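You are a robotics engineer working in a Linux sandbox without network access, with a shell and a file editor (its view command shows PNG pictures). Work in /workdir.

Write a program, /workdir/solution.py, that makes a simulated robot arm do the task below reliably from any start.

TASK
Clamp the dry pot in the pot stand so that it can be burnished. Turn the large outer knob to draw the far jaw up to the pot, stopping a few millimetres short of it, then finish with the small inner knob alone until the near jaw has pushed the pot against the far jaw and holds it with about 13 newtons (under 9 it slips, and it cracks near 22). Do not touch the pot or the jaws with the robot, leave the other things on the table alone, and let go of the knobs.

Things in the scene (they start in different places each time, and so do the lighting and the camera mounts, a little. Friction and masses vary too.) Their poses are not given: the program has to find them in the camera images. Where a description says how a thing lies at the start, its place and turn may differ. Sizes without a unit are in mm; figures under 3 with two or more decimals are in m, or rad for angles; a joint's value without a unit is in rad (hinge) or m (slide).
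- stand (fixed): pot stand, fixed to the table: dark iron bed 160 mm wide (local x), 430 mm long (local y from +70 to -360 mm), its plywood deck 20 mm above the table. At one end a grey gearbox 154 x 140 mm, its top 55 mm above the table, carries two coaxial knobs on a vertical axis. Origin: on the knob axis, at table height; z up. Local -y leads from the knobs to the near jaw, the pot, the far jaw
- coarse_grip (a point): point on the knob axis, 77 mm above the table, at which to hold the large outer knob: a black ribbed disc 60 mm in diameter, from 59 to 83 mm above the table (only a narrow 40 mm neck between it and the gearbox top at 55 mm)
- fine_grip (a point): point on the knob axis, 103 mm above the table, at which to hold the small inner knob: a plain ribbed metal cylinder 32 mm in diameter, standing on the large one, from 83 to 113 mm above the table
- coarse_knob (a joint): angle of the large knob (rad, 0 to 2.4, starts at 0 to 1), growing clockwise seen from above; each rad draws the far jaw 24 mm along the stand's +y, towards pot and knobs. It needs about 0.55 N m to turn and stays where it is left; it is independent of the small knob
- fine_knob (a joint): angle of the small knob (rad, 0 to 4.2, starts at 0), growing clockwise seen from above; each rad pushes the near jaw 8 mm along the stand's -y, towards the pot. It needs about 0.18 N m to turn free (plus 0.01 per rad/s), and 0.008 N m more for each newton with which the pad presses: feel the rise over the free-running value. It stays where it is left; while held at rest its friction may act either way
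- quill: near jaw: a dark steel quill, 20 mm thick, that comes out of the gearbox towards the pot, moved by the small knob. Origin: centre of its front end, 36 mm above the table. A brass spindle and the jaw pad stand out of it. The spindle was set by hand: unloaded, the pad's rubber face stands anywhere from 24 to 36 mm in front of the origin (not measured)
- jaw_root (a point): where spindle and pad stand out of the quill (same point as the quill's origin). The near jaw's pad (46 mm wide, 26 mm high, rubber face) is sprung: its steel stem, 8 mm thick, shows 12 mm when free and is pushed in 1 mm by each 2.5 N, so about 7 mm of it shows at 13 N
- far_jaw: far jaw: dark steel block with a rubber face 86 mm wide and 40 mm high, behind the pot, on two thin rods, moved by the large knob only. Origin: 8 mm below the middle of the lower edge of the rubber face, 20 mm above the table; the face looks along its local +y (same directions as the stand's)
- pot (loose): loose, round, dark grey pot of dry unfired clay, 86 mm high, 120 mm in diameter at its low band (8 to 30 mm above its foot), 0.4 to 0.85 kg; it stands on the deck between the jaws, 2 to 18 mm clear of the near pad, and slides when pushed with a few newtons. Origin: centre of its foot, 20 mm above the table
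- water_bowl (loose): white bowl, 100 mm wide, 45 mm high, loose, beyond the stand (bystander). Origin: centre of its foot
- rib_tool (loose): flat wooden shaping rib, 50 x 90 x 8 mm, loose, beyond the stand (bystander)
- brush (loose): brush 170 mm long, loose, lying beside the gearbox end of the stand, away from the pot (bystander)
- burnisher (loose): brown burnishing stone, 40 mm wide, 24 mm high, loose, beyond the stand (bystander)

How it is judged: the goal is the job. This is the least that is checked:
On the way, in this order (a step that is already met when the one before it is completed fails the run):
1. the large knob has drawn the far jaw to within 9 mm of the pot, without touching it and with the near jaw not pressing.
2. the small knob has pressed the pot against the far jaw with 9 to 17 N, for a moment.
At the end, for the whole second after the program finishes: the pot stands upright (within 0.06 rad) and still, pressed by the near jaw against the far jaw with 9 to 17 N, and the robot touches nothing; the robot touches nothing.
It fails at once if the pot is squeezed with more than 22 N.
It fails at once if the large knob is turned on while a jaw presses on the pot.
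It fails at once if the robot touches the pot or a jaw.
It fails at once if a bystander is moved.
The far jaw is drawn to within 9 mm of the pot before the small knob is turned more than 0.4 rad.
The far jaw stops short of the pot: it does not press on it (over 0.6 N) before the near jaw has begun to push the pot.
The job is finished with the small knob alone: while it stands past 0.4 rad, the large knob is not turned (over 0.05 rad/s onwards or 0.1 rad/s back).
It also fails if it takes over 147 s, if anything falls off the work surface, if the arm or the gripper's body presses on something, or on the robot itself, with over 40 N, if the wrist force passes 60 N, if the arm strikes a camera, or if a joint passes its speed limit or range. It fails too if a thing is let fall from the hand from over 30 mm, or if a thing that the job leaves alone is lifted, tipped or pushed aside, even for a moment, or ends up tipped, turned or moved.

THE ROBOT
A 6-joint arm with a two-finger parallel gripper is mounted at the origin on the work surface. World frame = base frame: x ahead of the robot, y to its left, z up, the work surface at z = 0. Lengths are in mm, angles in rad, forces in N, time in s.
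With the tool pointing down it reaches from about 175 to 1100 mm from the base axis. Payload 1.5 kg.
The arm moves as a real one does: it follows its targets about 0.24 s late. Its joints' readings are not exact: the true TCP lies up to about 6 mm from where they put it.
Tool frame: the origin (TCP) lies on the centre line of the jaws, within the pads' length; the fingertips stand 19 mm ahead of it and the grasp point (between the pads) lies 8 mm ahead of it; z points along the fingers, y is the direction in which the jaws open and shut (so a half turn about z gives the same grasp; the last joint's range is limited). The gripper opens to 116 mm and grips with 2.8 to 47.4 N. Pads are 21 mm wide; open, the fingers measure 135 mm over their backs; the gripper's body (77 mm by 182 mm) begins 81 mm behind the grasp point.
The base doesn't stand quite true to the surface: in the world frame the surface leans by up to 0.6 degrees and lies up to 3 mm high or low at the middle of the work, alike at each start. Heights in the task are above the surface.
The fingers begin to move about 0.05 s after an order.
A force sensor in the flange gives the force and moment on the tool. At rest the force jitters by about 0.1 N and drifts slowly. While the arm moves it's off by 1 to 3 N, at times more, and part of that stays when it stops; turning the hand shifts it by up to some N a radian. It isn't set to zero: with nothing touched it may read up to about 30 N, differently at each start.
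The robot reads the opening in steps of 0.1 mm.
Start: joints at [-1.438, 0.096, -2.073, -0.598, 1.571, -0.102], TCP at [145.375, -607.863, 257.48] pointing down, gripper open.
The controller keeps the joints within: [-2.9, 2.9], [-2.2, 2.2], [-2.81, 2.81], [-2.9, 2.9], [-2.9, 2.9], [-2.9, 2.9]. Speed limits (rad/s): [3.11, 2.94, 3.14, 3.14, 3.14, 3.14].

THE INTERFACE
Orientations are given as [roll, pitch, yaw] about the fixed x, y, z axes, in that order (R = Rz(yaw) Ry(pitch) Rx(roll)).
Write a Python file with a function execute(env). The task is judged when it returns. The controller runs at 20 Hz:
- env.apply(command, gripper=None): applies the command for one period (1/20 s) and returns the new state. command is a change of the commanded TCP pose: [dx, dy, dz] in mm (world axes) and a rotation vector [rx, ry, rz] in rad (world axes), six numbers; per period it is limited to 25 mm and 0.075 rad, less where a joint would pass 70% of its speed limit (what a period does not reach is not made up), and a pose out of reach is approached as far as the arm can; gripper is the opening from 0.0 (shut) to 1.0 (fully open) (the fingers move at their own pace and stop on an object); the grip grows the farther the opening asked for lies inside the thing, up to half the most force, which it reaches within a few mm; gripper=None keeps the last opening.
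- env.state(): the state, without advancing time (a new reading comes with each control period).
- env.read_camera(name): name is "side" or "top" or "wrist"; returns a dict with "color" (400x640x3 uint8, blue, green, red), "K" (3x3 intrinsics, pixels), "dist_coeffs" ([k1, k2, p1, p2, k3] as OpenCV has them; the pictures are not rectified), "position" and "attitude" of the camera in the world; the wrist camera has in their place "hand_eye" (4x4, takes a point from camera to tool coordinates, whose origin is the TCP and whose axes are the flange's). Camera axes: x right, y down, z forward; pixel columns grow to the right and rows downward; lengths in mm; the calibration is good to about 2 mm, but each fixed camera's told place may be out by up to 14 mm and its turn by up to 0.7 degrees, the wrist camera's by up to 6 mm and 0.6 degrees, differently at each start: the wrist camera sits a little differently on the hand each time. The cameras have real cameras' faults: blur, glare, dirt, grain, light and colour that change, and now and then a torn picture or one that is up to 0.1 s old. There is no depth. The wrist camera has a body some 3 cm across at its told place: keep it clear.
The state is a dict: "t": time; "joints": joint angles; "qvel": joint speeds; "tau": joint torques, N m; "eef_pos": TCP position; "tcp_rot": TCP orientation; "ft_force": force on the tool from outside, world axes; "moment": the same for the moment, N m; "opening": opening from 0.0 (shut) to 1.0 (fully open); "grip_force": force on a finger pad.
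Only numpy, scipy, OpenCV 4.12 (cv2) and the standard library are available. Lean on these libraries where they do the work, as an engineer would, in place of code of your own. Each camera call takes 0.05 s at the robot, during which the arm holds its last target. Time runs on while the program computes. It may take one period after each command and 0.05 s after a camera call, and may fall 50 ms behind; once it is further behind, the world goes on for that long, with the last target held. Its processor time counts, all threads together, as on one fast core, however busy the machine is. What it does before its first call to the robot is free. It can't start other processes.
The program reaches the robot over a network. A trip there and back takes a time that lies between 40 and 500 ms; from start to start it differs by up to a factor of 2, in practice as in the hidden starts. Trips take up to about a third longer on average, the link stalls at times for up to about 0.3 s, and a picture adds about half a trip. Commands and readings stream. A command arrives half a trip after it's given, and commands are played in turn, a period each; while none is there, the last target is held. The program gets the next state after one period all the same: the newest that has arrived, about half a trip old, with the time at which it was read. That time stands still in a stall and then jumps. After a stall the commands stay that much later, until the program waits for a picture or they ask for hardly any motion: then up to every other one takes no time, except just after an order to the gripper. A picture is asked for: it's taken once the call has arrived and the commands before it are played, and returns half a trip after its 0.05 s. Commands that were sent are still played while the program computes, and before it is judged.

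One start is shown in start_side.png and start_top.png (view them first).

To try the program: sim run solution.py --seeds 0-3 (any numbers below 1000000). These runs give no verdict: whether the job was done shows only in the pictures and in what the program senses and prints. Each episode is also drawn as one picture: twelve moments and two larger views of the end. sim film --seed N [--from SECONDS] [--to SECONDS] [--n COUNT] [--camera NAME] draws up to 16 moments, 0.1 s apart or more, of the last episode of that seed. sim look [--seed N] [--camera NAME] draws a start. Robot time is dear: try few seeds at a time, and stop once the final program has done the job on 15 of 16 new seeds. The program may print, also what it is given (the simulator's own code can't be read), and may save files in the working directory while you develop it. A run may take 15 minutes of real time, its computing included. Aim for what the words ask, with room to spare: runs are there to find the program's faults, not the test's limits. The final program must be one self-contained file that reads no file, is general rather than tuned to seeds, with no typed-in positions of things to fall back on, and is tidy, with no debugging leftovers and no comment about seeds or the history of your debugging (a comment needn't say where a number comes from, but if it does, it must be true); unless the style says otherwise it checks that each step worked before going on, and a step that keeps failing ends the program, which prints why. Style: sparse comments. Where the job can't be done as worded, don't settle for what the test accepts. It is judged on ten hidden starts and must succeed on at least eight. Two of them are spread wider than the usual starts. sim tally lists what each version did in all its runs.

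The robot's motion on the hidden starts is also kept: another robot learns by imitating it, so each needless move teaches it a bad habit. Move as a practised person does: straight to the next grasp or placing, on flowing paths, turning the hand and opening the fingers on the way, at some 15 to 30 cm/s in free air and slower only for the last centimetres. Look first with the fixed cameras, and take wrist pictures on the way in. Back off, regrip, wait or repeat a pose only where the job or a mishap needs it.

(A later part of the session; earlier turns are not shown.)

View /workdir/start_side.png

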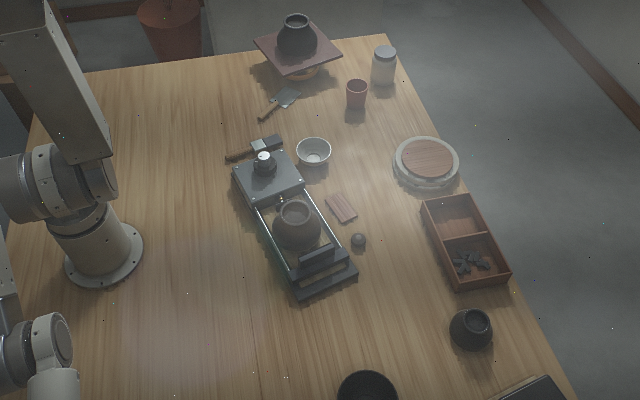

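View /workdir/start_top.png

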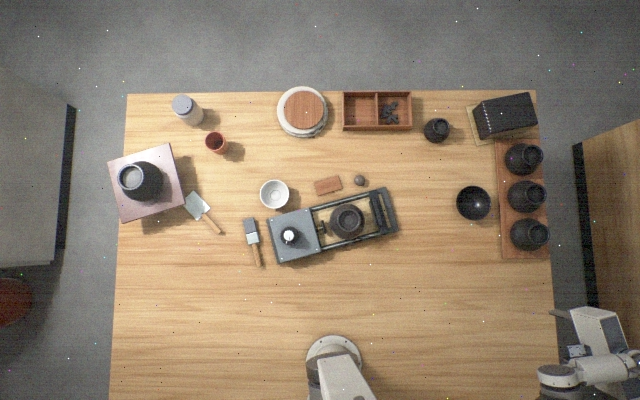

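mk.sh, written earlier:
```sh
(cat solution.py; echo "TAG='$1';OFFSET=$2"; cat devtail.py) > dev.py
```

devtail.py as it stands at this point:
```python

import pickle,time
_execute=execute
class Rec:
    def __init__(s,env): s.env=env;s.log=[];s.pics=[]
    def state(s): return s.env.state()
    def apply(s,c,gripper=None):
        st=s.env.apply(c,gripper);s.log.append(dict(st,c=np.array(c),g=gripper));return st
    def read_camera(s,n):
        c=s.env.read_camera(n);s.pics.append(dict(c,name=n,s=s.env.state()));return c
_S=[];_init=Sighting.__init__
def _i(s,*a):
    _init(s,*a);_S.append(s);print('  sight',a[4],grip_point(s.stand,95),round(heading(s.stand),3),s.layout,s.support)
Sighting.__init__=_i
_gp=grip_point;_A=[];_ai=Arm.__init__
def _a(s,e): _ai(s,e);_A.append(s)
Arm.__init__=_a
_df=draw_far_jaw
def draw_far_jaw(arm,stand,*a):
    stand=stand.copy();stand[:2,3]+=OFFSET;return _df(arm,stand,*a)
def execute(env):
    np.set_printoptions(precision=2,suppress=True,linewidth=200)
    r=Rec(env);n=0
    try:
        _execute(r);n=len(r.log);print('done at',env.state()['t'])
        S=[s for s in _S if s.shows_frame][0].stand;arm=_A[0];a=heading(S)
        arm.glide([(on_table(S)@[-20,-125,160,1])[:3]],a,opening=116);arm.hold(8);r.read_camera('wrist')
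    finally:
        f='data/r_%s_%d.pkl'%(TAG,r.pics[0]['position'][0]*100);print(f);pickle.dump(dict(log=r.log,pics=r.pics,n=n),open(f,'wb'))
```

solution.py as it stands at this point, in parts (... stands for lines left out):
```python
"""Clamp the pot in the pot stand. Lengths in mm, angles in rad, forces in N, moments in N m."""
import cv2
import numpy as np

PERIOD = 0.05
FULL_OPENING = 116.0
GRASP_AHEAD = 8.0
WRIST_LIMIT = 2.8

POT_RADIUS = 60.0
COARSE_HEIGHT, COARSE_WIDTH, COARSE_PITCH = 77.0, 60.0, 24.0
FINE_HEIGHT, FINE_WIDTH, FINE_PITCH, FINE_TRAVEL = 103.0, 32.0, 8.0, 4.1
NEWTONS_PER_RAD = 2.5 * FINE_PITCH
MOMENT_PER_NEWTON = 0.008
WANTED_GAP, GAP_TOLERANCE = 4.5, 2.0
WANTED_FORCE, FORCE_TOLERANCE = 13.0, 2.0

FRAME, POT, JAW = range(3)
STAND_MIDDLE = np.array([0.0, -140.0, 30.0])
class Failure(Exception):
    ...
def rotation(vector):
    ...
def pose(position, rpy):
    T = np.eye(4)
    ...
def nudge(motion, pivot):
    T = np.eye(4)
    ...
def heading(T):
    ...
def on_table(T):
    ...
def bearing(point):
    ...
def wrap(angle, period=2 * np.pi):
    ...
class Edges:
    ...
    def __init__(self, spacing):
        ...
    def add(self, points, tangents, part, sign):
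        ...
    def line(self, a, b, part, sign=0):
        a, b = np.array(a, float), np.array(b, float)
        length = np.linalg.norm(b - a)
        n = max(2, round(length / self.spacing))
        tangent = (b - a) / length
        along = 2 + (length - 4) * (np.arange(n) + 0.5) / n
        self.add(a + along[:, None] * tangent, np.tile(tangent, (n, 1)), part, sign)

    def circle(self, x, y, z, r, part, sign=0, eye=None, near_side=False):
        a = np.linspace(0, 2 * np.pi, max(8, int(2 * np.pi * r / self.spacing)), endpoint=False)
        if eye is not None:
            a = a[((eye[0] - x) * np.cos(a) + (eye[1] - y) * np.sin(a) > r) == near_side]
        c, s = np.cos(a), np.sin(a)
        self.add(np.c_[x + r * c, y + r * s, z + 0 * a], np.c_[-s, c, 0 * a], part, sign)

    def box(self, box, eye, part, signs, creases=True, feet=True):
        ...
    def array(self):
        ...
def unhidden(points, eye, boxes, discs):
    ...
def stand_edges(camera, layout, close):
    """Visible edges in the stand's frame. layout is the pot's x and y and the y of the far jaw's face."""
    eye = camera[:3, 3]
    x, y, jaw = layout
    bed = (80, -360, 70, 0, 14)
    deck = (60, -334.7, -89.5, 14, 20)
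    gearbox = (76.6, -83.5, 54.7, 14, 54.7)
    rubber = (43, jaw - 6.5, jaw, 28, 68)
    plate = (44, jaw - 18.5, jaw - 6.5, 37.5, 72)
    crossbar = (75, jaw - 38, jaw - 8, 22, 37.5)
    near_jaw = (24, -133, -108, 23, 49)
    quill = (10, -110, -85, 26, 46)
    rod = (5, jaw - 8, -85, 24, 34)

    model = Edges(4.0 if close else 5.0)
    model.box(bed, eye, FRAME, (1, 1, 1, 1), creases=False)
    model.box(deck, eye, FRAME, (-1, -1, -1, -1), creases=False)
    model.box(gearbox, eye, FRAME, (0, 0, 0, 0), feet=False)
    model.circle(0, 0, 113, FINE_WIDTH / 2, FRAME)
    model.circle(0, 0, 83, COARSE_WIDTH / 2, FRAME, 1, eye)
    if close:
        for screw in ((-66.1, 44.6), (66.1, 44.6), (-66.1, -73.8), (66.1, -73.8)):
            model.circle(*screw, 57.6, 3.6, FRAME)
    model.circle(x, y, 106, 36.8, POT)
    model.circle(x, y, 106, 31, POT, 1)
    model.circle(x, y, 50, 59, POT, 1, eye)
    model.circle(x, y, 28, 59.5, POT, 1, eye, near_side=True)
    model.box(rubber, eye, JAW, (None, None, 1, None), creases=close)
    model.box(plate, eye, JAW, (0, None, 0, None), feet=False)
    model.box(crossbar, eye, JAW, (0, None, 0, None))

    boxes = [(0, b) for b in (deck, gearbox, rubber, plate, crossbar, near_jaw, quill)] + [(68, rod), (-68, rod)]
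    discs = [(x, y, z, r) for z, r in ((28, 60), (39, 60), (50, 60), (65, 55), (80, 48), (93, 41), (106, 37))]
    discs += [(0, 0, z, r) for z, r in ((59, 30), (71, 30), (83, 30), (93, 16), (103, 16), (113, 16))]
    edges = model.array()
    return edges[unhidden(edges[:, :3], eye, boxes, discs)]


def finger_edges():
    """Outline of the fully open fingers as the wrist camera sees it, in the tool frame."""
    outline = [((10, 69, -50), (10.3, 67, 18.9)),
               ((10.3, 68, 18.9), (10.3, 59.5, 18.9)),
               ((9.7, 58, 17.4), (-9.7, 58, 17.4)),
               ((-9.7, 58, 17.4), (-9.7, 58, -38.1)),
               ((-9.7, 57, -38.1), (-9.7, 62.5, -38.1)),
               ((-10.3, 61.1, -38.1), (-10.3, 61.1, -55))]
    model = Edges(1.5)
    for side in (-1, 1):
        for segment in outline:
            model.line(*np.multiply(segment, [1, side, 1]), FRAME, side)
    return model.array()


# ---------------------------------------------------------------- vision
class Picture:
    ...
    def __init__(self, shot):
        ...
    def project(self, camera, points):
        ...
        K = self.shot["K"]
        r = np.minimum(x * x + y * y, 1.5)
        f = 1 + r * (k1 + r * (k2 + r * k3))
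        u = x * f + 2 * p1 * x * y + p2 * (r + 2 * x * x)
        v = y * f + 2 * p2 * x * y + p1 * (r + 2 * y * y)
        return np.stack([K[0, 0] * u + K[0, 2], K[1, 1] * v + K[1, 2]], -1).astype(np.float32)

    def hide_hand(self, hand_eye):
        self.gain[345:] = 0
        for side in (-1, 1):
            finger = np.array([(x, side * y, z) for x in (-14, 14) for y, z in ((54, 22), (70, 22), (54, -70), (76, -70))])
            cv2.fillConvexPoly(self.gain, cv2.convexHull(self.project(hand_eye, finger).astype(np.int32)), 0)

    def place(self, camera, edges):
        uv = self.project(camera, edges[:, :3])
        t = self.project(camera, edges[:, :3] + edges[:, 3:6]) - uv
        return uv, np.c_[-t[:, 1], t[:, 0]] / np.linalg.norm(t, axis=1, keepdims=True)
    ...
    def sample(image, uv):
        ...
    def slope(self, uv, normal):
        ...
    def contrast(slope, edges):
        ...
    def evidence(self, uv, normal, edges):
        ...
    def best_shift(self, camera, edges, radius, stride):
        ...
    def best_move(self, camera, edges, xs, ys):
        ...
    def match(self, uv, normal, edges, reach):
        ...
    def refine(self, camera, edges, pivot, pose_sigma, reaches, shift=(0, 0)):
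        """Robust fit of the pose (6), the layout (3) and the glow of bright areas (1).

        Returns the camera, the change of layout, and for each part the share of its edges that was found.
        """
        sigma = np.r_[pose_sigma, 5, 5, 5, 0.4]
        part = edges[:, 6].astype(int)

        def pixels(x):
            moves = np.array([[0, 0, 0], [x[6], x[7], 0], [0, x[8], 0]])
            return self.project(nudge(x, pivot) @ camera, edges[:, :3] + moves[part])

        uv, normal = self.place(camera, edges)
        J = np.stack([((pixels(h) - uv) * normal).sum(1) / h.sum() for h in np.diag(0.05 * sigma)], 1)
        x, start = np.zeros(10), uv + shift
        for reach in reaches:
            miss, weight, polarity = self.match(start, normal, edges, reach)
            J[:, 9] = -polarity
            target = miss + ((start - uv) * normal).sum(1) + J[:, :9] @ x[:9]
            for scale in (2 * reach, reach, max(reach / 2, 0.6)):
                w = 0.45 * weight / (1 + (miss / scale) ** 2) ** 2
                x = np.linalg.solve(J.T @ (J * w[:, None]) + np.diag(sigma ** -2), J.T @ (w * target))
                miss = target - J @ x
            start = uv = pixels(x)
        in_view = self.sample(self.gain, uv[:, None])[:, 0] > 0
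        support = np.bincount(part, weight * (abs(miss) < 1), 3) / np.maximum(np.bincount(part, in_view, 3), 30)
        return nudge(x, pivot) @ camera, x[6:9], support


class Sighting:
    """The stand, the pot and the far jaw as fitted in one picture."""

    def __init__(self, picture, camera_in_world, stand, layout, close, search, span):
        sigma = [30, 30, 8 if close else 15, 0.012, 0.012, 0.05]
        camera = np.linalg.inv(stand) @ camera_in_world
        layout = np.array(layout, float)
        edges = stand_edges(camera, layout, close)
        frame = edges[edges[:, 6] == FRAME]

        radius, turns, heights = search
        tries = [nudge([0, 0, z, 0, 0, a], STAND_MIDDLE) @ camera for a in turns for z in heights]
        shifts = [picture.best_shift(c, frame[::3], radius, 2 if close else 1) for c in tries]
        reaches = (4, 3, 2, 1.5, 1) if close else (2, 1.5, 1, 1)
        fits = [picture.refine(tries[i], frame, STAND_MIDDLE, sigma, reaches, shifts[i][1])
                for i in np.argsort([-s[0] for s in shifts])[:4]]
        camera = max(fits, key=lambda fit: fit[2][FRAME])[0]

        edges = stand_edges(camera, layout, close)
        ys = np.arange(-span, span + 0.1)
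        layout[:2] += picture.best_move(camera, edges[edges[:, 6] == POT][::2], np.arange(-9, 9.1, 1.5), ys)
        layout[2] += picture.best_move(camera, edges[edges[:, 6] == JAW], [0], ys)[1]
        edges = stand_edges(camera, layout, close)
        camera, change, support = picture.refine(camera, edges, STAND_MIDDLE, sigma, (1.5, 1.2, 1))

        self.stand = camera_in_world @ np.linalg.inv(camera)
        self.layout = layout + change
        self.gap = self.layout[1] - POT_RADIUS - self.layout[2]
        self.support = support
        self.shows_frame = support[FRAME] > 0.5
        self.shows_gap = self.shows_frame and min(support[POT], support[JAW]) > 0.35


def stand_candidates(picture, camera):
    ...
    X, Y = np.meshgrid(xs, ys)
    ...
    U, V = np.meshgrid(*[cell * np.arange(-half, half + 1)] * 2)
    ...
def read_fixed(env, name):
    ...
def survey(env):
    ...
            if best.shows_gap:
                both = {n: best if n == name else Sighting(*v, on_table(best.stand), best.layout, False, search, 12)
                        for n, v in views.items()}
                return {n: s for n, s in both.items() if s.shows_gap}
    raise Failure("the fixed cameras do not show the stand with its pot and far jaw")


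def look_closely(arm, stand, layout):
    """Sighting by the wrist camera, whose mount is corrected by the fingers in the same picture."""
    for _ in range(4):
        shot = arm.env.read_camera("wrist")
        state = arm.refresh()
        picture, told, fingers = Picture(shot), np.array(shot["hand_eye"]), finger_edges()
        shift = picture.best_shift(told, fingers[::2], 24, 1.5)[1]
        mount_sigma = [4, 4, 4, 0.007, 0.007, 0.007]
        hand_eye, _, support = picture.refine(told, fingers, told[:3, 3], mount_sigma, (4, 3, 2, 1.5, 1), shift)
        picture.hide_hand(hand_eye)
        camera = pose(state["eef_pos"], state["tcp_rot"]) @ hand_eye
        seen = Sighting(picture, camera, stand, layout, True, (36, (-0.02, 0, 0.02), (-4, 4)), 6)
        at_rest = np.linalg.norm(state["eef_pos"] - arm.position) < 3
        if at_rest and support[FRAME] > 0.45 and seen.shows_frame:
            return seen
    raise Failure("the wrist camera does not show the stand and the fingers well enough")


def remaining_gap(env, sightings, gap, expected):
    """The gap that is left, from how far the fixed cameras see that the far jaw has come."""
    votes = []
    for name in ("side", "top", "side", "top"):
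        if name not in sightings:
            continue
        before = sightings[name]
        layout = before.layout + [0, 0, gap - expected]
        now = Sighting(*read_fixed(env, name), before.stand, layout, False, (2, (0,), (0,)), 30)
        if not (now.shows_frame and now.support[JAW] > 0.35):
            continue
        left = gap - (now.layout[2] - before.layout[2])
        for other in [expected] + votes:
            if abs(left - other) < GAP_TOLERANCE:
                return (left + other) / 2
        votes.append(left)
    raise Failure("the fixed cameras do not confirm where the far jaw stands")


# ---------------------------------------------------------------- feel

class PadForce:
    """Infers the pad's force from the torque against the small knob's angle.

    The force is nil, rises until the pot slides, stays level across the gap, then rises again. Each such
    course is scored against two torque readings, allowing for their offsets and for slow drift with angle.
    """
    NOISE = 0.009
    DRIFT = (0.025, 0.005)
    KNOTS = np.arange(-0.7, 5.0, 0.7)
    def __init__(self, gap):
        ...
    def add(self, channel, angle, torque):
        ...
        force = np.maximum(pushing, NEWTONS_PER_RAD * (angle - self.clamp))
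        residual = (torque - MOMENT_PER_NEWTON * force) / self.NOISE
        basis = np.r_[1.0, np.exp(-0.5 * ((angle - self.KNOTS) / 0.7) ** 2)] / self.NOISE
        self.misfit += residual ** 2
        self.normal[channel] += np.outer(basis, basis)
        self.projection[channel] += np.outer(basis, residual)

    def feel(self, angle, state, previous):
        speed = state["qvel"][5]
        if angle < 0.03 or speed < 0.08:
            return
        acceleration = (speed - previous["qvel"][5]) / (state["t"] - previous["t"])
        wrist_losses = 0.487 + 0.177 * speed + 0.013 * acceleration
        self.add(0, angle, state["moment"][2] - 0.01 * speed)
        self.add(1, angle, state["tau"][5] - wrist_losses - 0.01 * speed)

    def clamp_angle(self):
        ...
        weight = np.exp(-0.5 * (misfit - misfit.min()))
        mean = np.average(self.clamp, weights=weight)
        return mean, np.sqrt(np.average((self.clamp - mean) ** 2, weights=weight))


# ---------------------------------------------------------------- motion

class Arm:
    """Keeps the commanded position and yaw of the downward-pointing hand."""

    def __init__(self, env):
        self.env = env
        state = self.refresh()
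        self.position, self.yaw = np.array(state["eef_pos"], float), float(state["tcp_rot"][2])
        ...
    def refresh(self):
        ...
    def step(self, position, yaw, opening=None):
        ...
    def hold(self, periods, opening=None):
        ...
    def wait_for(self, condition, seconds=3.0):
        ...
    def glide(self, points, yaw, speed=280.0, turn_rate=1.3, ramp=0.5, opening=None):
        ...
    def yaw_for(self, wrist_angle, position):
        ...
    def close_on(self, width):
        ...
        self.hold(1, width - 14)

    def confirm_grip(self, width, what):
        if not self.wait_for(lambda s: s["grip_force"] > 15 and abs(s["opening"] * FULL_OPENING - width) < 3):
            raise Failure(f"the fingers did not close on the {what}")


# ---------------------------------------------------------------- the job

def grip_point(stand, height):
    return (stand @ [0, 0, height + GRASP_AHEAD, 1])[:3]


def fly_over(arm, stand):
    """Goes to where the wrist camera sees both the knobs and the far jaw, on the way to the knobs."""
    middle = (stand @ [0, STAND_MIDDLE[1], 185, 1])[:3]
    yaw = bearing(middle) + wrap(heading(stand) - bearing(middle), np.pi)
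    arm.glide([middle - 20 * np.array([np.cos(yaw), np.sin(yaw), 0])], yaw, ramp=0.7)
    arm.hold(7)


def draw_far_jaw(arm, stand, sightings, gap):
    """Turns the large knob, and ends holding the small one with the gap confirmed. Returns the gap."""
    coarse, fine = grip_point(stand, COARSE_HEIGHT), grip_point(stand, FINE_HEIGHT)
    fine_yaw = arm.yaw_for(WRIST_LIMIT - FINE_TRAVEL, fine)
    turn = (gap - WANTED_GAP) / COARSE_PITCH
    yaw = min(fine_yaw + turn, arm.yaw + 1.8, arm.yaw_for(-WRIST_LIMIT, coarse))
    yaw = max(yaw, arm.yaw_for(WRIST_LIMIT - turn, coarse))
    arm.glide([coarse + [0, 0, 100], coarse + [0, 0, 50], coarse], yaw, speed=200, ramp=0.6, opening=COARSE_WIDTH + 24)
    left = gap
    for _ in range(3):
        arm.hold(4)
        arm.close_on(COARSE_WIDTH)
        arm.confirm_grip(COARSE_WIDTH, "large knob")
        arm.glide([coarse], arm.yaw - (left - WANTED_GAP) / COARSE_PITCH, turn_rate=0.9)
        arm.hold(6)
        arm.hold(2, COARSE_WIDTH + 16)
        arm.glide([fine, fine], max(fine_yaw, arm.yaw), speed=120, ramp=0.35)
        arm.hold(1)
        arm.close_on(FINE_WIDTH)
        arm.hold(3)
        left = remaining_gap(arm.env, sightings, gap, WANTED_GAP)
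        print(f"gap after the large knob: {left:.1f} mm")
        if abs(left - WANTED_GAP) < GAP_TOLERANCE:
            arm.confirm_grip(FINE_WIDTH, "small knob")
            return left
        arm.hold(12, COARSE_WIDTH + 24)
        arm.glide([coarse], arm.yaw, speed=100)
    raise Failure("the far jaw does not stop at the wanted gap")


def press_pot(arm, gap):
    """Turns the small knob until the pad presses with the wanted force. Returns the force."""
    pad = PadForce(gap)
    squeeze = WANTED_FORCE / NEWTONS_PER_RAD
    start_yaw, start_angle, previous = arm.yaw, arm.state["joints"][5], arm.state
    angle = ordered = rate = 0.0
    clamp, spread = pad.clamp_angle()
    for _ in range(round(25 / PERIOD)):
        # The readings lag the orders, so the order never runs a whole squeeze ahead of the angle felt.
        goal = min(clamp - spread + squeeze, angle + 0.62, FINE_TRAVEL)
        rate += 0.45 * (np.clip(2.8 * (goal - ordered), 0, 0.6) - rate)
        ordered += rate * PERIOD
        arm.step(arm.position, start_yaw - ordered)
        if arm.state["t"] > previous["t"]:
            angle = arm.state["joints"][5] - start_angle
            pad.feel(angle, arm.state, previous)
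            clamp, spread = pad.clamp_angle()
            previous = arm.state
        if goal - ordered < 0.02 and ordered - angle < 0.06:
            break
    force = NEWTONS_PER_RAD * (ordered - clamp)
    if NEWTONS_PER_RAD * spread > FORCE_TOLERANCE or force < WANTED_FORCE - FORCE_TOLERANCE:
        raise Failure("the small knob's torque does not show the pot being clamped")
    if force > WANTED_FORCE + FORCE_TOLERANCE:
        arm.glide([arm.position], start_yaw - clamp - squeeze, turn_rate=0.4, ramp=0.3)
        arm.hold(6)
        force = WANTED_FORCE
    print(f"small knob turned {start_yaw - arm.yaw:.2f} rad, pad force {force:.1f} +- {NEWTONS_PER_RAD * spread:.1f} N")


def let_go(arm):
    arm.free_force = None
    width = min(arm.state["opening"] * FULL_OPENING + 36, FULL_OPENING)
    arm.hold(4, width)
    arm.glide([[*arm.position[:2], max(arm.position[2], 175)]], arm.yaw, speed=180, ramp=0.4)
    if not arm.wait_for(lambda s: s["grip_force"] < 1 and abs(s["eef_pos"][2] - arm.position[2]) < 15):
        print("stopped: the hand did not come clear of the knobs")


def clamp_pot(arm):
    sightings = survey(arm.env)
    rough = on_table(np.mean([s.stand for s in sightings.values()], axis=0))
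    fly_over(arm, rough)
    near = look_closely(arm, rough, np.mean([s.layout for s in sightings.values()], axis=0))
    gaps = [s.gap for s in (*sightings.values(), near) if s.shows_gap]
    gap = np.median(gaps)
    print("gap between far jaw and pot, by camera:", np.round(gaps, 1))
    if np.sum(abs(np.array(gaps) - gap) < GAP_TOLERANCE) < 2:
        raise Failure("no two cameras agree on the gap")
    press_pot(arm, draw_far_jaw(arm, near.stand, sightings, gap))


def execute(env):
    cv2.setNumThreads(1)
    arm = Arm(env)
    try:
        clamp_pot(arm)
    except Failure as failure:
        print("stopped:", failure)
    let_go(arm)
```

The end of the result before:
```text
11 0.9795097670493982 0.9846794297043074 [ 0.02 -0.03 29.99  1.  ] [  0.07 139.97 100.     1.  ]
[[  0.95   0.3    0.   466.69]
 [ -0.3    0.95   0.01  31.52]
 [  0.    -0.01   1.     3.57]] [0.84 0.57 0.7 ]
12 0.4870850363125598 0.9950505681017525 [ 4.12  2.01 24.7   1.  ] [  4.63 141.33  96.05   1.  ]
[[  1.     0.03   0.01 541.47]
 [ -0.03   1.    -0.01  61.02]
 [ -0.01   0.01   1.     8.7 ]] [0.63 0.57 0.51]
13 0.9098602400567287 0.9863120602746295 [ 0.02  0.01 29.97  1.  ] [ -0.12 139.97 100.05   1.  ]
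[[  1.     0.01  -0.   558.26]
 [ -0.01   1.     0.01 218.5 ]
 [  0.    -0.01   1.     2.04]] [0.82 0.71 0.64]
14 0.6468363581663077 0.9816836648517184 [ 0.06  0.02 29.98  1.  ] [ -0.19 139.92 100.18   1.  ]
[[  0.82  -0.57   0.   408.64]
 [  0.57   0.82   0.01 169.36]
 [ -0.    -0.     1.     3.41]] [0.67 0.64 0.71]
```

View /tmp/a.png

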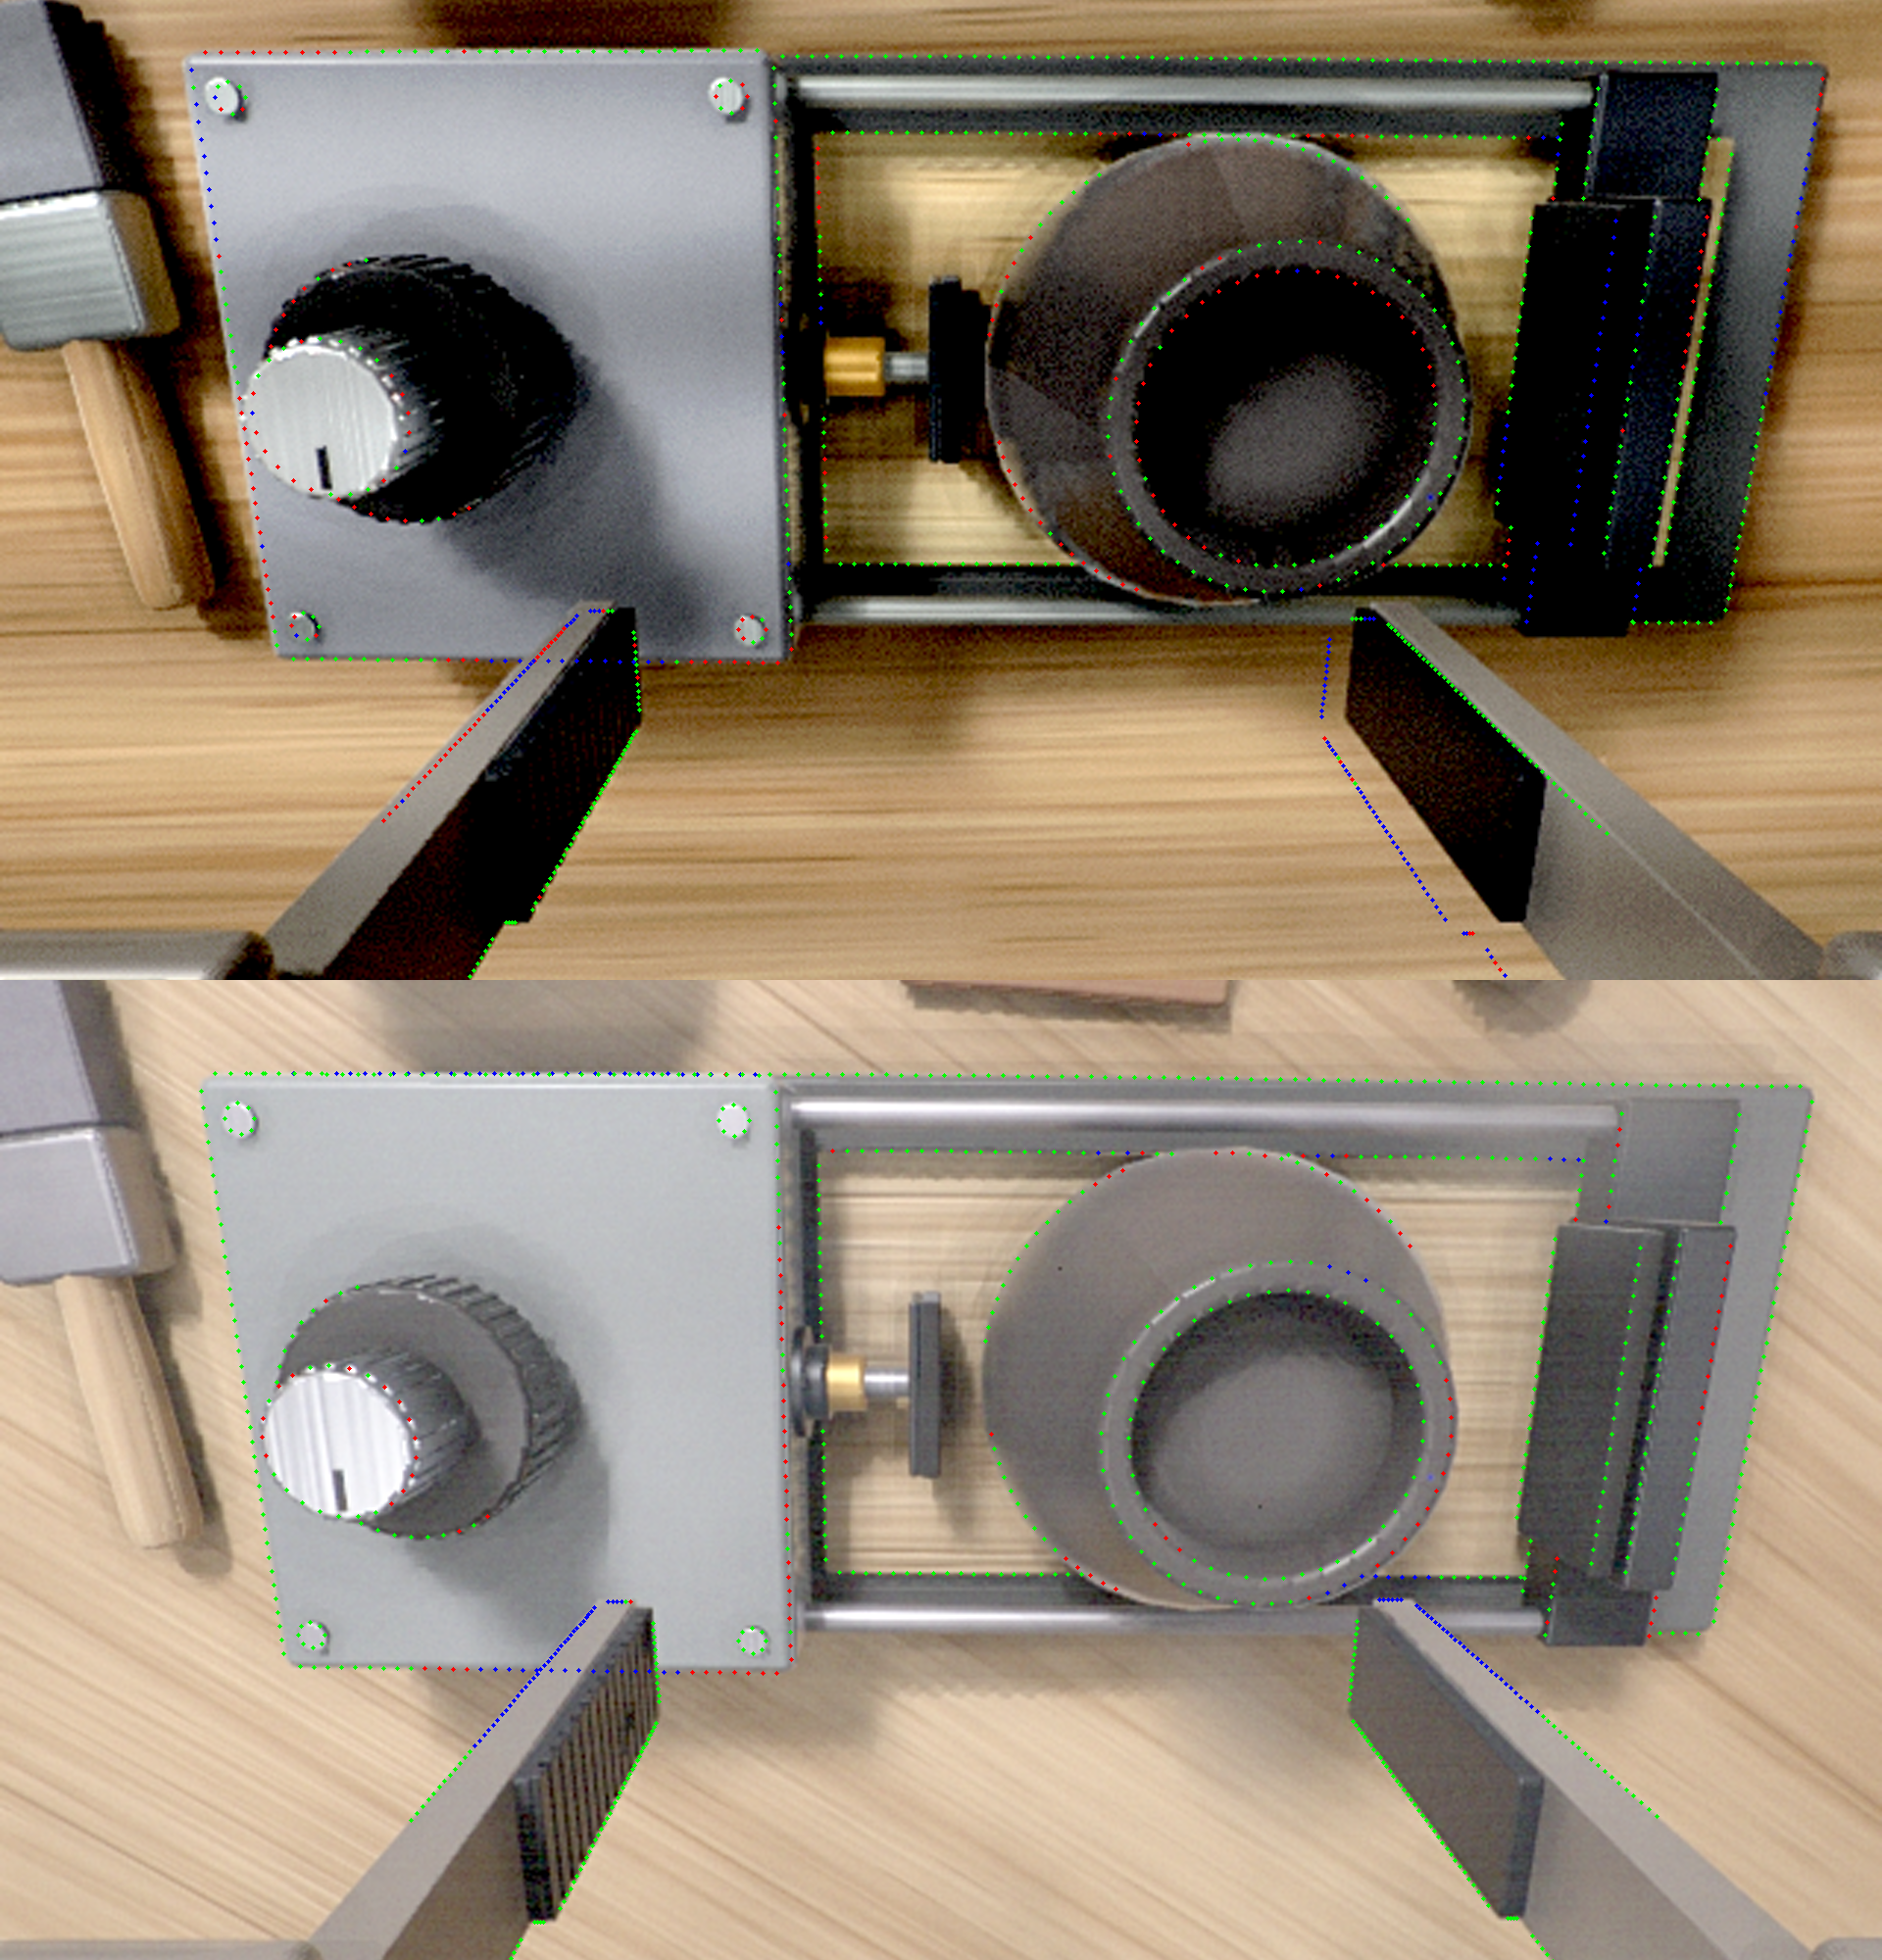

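```bash
cd /workdir; python3 - <<'E'
s=open('solution.py').read()
def R(a,b):
    global s
    assert s.count(a)==1,a
    s=s.replace(a,b)
def B(a,z,b):
    global s
    i=s.index(a);j=s.index(z,i);s=s[:i]+b+s[j:]
R("""eye=None, near_side=False):
        a = np.linspace(0, 2 * np.pi, max(8, int(2 * np.pi * r / self.spacing)), endpoint=False)""","""eye=None, near_side=False, density=1):
        a = np.linspace(0, 2 * np.pi, int(density * 2 * np.pi * r / self.spacing), endpoint=False)""")
R("""    model.circle(0, 0, 113, FINE_WIDTH / 2, FRAME)
    model.circle(0, 0, 83, COARSE_WIDTH / 2, FRAME, 1, eye)""","""    model.circle(0, 0, 113, 15.7, FRAME, density=3 if close else 1)
    model.circle(0, 0, 83, 30, FRAME, 1, eye, density=3 if close else 1)""")
R("57.6, 3.6, FRAME)","57.6, 3.6, FRAME, density=4)")
B("    outline = [","    return model.array()\n\n\n# ---","""    outline = [((10, 69, -50), (10.3, 67, 18.9), 0),
               ((10.3, 68, 18.9), (10.3, 59.5, 18.9), 0),
               ((9.7, 58, 17.4), (-9.7, 58, 17.4), 1),
               ((-9.7, 58, 17.4), (-9.7, 58, -38.1), 1),
               ((-9.7, 57, -38.1), (-9.7, 62.5, -38.1), 1),
               ((-10.3, 61.1, -38.1), (-10.3, 61.1, -55), 0)]
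    model = Edges(1.5)
    for side in (-1, 1):
        for a, b, dark in outline:
            model.line(*np.multiply([a, b], [1, side, 1]), FRAME, side * dark)
""")
R("""    def hide_hand(self, hand_eye):
        self.gain[345:] = 0
        for side in (-1, 1):
            finger = np.array([(x, side * y, z) for x in (-14, 14) for y, z in ((54, 22), (70, 22), (54, -70), (76, -70))])
""","""    def hide_hand(self, hand_eye, opening):
        self.gain[345:] = 0
        for side in (-1, 1):
            finger = np.array([(x, side * (opening / 2 + y), z) for x in (-13, 13)
                               for y, z in ((-3, 21), (11, 21), (-3, -70), (16, -70))])
""")
R("""        return nudge(x, pivot) @ camera, x[6:9], support
""","""        return nudge(x, pivot) @ camera, x[6:9], support

    def locate(self, guesses, edges, radius, pivot, pose_sigma, close):
        \"\"\"Best fit of a rigid model near any of the guessed cameras. Returns the camera and its support.\"\"\"
        shifts = [self.best_shift(camera, edges[::3], radius, 2 if close else 1) for camera in guesses]
        reaches = (4, 3, 2, 1.5, 1) if close else (2, 1.5, 1, 1)
        fits = [self.refine(guesses[i], edges, pivot, pose_sigma, reaches, shifts[i][1])
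                for i in np.argsort([-evidence for evidence, _ in shifts])[:4]]
        camera, _, support = max(fits, key=lambda fit: fit[2][FRAME])
        return camera, support[FRAME]
""")
B("        frame = edges[edges[:, 6] == FRAME]\n","        edges = stand_edges(camera, layout, close)\n        ys","""        radius, turns, heights = search
        guesses = [nudge([0, 0, z, 0, 0, a], STAND_MIDDLE) @ camera for a in turns for z in heights]
        camera, _ = picture.locate(guesses, edges[edges[:, 6] == FRAME], radius, STAND_MIDDLE, sigma, close)

""")
B("def look_closely","def remaining_gap",'''def look_over(arm, stand, layout):
    """The wrist camera's sighting, and its true mount as found from the fingers in the same picture."""
    for _ in range(4):
        picture, tool = arm.snap()
        told = np.array(picture.shot["hand_eye"])
        guesses = [nudge([0, 0, z, 0, 0, a], told[:3, 3]) @ told for z in (-4.5, -1.5, 1.5, 4.5) for a in (-0.005, 0.005)]
        hand_eye, support = picture.locate(guesses, finger_edges(), 24, told[:3, 3], [4] * 3 + [0.007] * 3, True)
        picture.hide_hand(hand_eye, FULL_OPENING)
        seen = Sighting(picture, tool @ hand_eye, stand, layout, True, (36, (-0.02, 0, 0.02), (-1, 6)), 6)
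        if support > 0.6 and seen.shows_frame:
            return seen, hand_eye
    raise Failure("the wrist camera does not show the stand and the fingers well enough")


def pinpoint_knobs(arm, stand, layout, hand_eye):
    """The stand's pose from just above the knobs, where the errors of the arm's readings cancel."""
    pivot = np.array([0.0, 0.0, COARSE_HEIGHT])
    for _ in range(4):
        picture, tool = arm.snap()
        picture.hide_hand(hand_eye, arm.state["opening"] * FULL_OPENING)
        guess = np.linalg.inv(stand) @ tool @ hand_eye
        edges = stand_edges(guess, layout, True)
        gearbox = edges[(edges[:, 6] == FRAME) & (edges[:, 2] > 50)]
        guesses = [nudge([0, 0, z, 0, 0, 0], pivot) @ guess for z in (-2, 2)]
        camera, support = picture.locate(guesses, gearbox, 12, pivot, [4] * 3 + [0.006] * 3, True)
        if support > 0.4 and abs(arm.state["qvel"]).max() < 0.025:
            return tool @ hand_eye @ np.linalg.inv(camera)
    raise Failure("the wrist camera does not show the knobs well enough")


''')
R("DRIFT = (0.025, 0.005)","DRIFT = (0.012, 0.006)")
R("def feel(self, angle, state, previous):","def feel(self, angle, moment, state, previous):")
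R('state["moment"][2] - 0.01','moment - 0.01')
B("class Arm:","# ---------------------------------------------------------------- the job",'''def easing(duration, ramp):
    """Share of the way done after each period, with a smooth start and stop."""
    t = (np.arange(np.ceil((duration + ramp) / PERIOD)) + 0.5) * PERIOD
    pace = np.sin(np.pi / 2 * np.minimum(np.minimum(t, t[::-1]) / ramp, 1)) ** 2
    return np.cumsum(pace) / pace.sum()


class Arm:
    """Keeps the commanded position and yaw of the downward-pointing hand."""

    def __init__(self, env):
        self.env, self.state = env, env.state()
        self.position, self.yaw = np.array(self.state["eef_pos"], float), float(self.state["tcp_rot"][2])
        self.free_readings, self.sensor_zero = [], None

    def snap(self):
        picture = Picture(self.env.read_camera("wrist"))
        self.state = self.env.state()
        return picture, pose(self.state["eef_pos"], self.state["tcp_rot"])

    def reading(self):
        yaw = self.state["tcp_rot"][2]
        return np.array([1, np.sin(yaw), np.cos(yaw), *self.state["ft_force"], self.state["moment"][2]])

    def zero_sensor(self):
        """The sensor's zero goes round with the hand's yaw; it is fitted to the readings so far, all in free air."""
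        readings = np.array(self.free_readings)
        self.sensor_zero = np.linalg.lstsq(readings[:, :3], readings[:, 3:], rcond=None)[0]

    def load(self):
        """Force on the hand (3) and moment about the vertical."""
        reading = self.reading()
        return reading[3:] - reading[:3] @ self.sensor_zero

    def step(self, position, yaw, opening=None):
        command = np.r_[position - self.position, 0, 0, yaw - self.yaw]
        self.state = self.env.apply(command, None if opening is None else opening / FULL_OPENING)
        self.position, self.yaw = np.array(position, float), yaw
        if self.sensor_zero is None:
            self.free_readings.append(self.reading())

    def yielding_step(self, yaw, opening=None):
        """A step while holding a knob: gives way to the force that comes of being off its axis."""
        force = self.load()[:3]
        size = np.linalg.norm(force)
        if size > 52:
            raise Failure("the hand presses too hard on the knob")
        self.step(self.position + 0.006 * force * max(size - 8, 0) / max(size, 8), yaw, opening)

    def hold(self, periods, opening=None):
        for i in range(periods):
            self.step(self.position, self.yaw, opening if i == 0 else None)

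    def glide(self, points, yaw, speed=280.0, ramp=0.5, opening=None):
        """Follows the Bezier curve with these control points, turning on the way."""
        u = np.linspace(0, 1, 100)[:, None]
        curve = [self.position] + [np.array(p, float) for p in points]
        while len(curve) > 1:
            curve = [(1 - u) * a + u * b for a, b in zip(curve, curve[1:])]
        path = np.c_[curve[0], self.yaw + u * (yaw - self.yaw)]
        delta = np.diff(path, axis=0)
        cost = np.maximum(np.linalg.norm(delta[:, :3], axis=1) / speed, abs(delta[:, 3]) / TURN_RATE)
        clock = np.r_[0, np.cumsum(cost + 1e-9)]
        for i, share in enumerate(easing(clock[-1], ramp)):
            target = np.array([np.interp(share * clock[-1], clock, column) for column in path.T])
            self.step(target[:3], target[3], opening if i == 0 else None)

    def yaw_for(self, wrist_angle, position):
        """The yaw at which the last joint stands at this angle with the hand at this position."""
        state = self.state
        yaw = self.yaw + wrap(state["tcp_rot"][2] - self.yaw)
        return yaw + state["joints"][5] - wrist_angle + bearing(position) - bearing(state["eef_pos"])

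    def close_on(self, width):
        """Closes fast at first, then softly, so that the arm has settled when the pads touch."""
        self.hold(8, width + 5)
        for opening in (*np.arange(width + 4, width - 6, -1.0), width - 14):
            self.yielding_step(self.yaw, opening)

    def confirm_grip(self, width, what):
        for _ in range(round(3 / PERIOD)):
            if self.state["grip_force"] > 15 and abs(self.state["opening"] * FULL_OPENING - width) < 3:
                return
            self.yielding_step(self.yaw)
        raise Failure(f"the fingers did not close on the {what}")

    def turn_knob(self, angle, rate):
        start = self.yaw
        for share in (*easing(abs(angle) / rate, 0.45), *[1] * 5):
            self.yielding_step(start - share * angle)


''')
R("WRIST_LIMIT = 2.8\n","WRIST_LIMIT = 2.8\nTURN_RATE = 1.35\n")
B("    arm.hold(7)\n","def press_pot",'''    arm.hold(4)


def reach_knobs(arm, stand, gap):
    """Brings the fingertips level with the small knob's top, the wrist wound back for the turns to come."""
    above = grip_point(stand, HOVER_HEIGHT)
    turn = (gap - WANTED_GAP) / COARSE_PITCH
    yaw = min(arm.yaw_for(max(WRIST_LIMIT - FINE_TRAVEL - turn, -WRIST_LIMIT), above), arm.yaw + 1.6)
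    yaw = max(yaw, arm.yaw_for(WRIST_LIMIT - turn, above))
    arm.glide([above + [0, 0, 55], above + [0, 0, 25], above], yaw, speed=220, ramp=0.6, opening=COARSE_WIDTH + 24)
    arm.hold(10)
    arm.zero_sensor()


def draw_far_jaw(arm, stand, sightings, gap):
    """Turns the large knob, and ends holding the small one with the gap confirmed. Returns the gap."""
    coarse, fine = grip_point(stand, COARSE_HEIGHT), grip_point(stand, FINE_HEIGHT)
    fine_yaw = arm.yaw_for(WRIST_LIMIT - FINE_TRAVEL, fine)
    left = gap
    for _ in range(3):
        arm.glide([[*coarse[:2], coarse[2] + 15], coarse], arm.yaw, speed=100, ramp=0.4)
        arm.close_on(COARSE_WIDTH)
        arm.confirm_grip(COARSE_WIDTH, "large knob")
        arm.turn_knob((left - WANTED_GAP) / COARSE_PITCH, 0.9)
        arm.hold(3, COARSE_WIDTH + 16)
        arm.glide([fine, fine], max(fine_yaw, arm.yaw), speed=100, ramp=0.35)
        arm.close_on(FINE_WIDTH)
        left = remaining_gap(arm.env, sightings, gap, WANTED_GAP)
        arm.state = arm.env.state()
        print(f"gap after the large knob: {left:.1f} mm")
        if abs(left - WANTED_GAP) < GAP_TOLERANCE:
            arm.confirm_grip(FINE_WIDTH, "small knob")
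            return left
        arm.hold(12, COARSE_WIDTH + 24)
    raise Failure("the far jaw does not stop at the wanted gap")


''')
R("FINE_HEIGHT, FINE_WIDTH, FINE_P","HOVER_HEIGHT = 120.0\nFINE_HEIGHT, FINE_WIDTH, FINE_P")
R("arm.step(arm.position, start_yaw - ordered)","arm.yielding_step(start_yaw - ordered)")
R("pad.feel(angle, arm.state","pad.feel(angle, arm.load()[3], arm.state")
R("""        arm.glide([arm.position], start_yaw - clamp - squeeze, turn_rate=0.4, ramp=0.3)
        arm.hold(6)
""","""        arm.turn_knob(clamp + squeeze - ordered, 0.4)
""")
B("def let_go","def clamp_pot",'''def let_go(arm):
    arm.hold(4, min(arm.state["opening"] * FULL_OPENING + 36, FULL_OPENING))
    arm.glide([[*arm.position[:2], max(arm.position[2], 175)]], arm.yaw, speed=180, ramp=0.4)
    for _ in range(round(3 / PERIOD)):
        if arm.state["grip_force"] < 1 and abs(arm.state["eef_pos"][2] - arm.position[2]) < 15:
            return
        arm.hold(1)
    print("stopped: the hand did not come clear of the knobs")


''')
R("""    near = look_closely(arm, rough, np.mean([s.layout for s in sightings.values()], axis=0))
""","""    layout = np.mean([s.layout for s in sightings.values()], axis=0)
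    near, hand_eye = look_over(arm, rough, layout)
""")
R("""    press_pot(arm, draw_far_jaw(arm, near.stand, sightings, gap))
""","""    reach_knobs(arm, near.stand, gap)
    stand = pinpoint_knobs(arm, near.stand, layout, hand_eye)
    press_pot(arm, draw_far_jaw(arm, stand, sightings, gap))
""")
open('solution.py','w').write(s)

s=open('devtail.py').read()
R("def execute(env):","""_lo=Picture.locate
def _l(s,*a):
    r=_lo(s,*a);print('   locate',round(r[1],2));return r
Picture.locate=_l
_pk=pinpoint_knobs;_K=[]
def pinpoint_knobs(arm,*a):
    S=_pk(arm,*a);_K.append((S,)+a[1:]);print('  pin',grip_point(S,95),S[:2,2]*1000,'qvel',arm.state['qvel']*1000,round(arm.yaw,2));return S
def execute(env):""")
R("""        S=[s for s in _S if s.shows_frame][0].stand;arm=_A[0];a=heading(S)
""","""        S=_K[0][0];arm=_A[0];a=heading(S)
        if AXIS:
            p=grip_point(S,HOVER_HEIGHT)
            for q in (1.5,1.5-np.pi):
                arm.glide([p],arm.yaw_for(q,p),opening=84);arm.hold(20);pinpoint_knobs(arm,*_K[0])
            arm.glide([p+[0,0,50]],arm.yaw)
""")
open('devtail.py','w').write(s)
E
sed -i 's/OFFSET=$2"/OFFSET=$2;AXIS=$3"/' mk.sh
cat > off2.py <<'E'
import pickle,glob,time
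from solution import *
np.set_printoptions(precision=2,suppress=True,linewidth=200);cv2.setNumThreads(1)
class A:
    def __init__(s,c): s.c=c;s.state=c['s']
    def snap(s): return Picture(s.c),pose(s.state['eef_pos'],s.state['tcp_rot'])
for f in sorted(glob.glob('data/r_a*')+glob.glob('data/p[12]*')):
    a=pickle.load(open(f,'rb'))
    P=a['pics'] if 'pics' in a else [a['top'][0],a['side'][0],a['wrist'][2 if 'p1' in f else 1]]
    class E:
        def read_camera(s,n): return P[n=='side']
    S=survey(E());rough=on_table(np.mean([s.stand for s in S.values()],0));t=time.process_time()
    s,H=look_over(A(P[2]),rough,S['side'].layout);print(f,grip_point(s.stand,95),s.gap.round(1),s.support,round(time.process_time()-t,2))
    if 'pics' not in a:
        for i in ((4,5) if 'p1' in f else (2,)):
            t=time.process_time();a['wrist'][i]['s']['qvel']*=0;print('     ',grip_point(pinpoint_knobs(A(a['wrist'][i]),s.stand,s.layout,H),95),round(time.process_time()-t,2))
E
OMP_NUM_THREADS=1 python3 off2.py
```

```text
data/p1_393_294.pkl [413.03 281.87 106.89] 34.7 [0.75 0.62 0.51] 0.17
      [412.57 281.47 104.47] 0.02
      [413.16 280.52 103.7 ] 0.02
data/p1_461_65.pkl [458.58  71.36 107.02] 31.8 [0.77 0.58 0.83] 0.18
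      [458.95  71.   108.08] 0.03
      [457.4   69.96 105.84] 0.03
data/p2_459_93.pkl [459.09  97.67 104.78] 26.3 [0.75 0.51 0.53] 0.17
      [459.87  96.51 105.47] 0.03
data/p2_565_44.pkl [565.26  63.48 105.15] 38.5 [0.79 0.65 0.69] 0.17
      [564.8   61.81 105.52] 0.03
data/r_a_36534.pkl [466.8   32.7  106.83] 34.8 [0.82 0.56 0.69] 0.18
data/r_a_37796.pkl [539.24  63.06 106.44] 23.0 [0.74 0.46 0.51] 0.18
data/r_a_39263.pkl [408.13 169.67 106.18] 33.5 [0.66 0.63 0.7 ] 0.18
data/r_a_39691.pkl [557.87 219.18 105.23] 24.4 [0.8  0.76 0.64] 0.18
```

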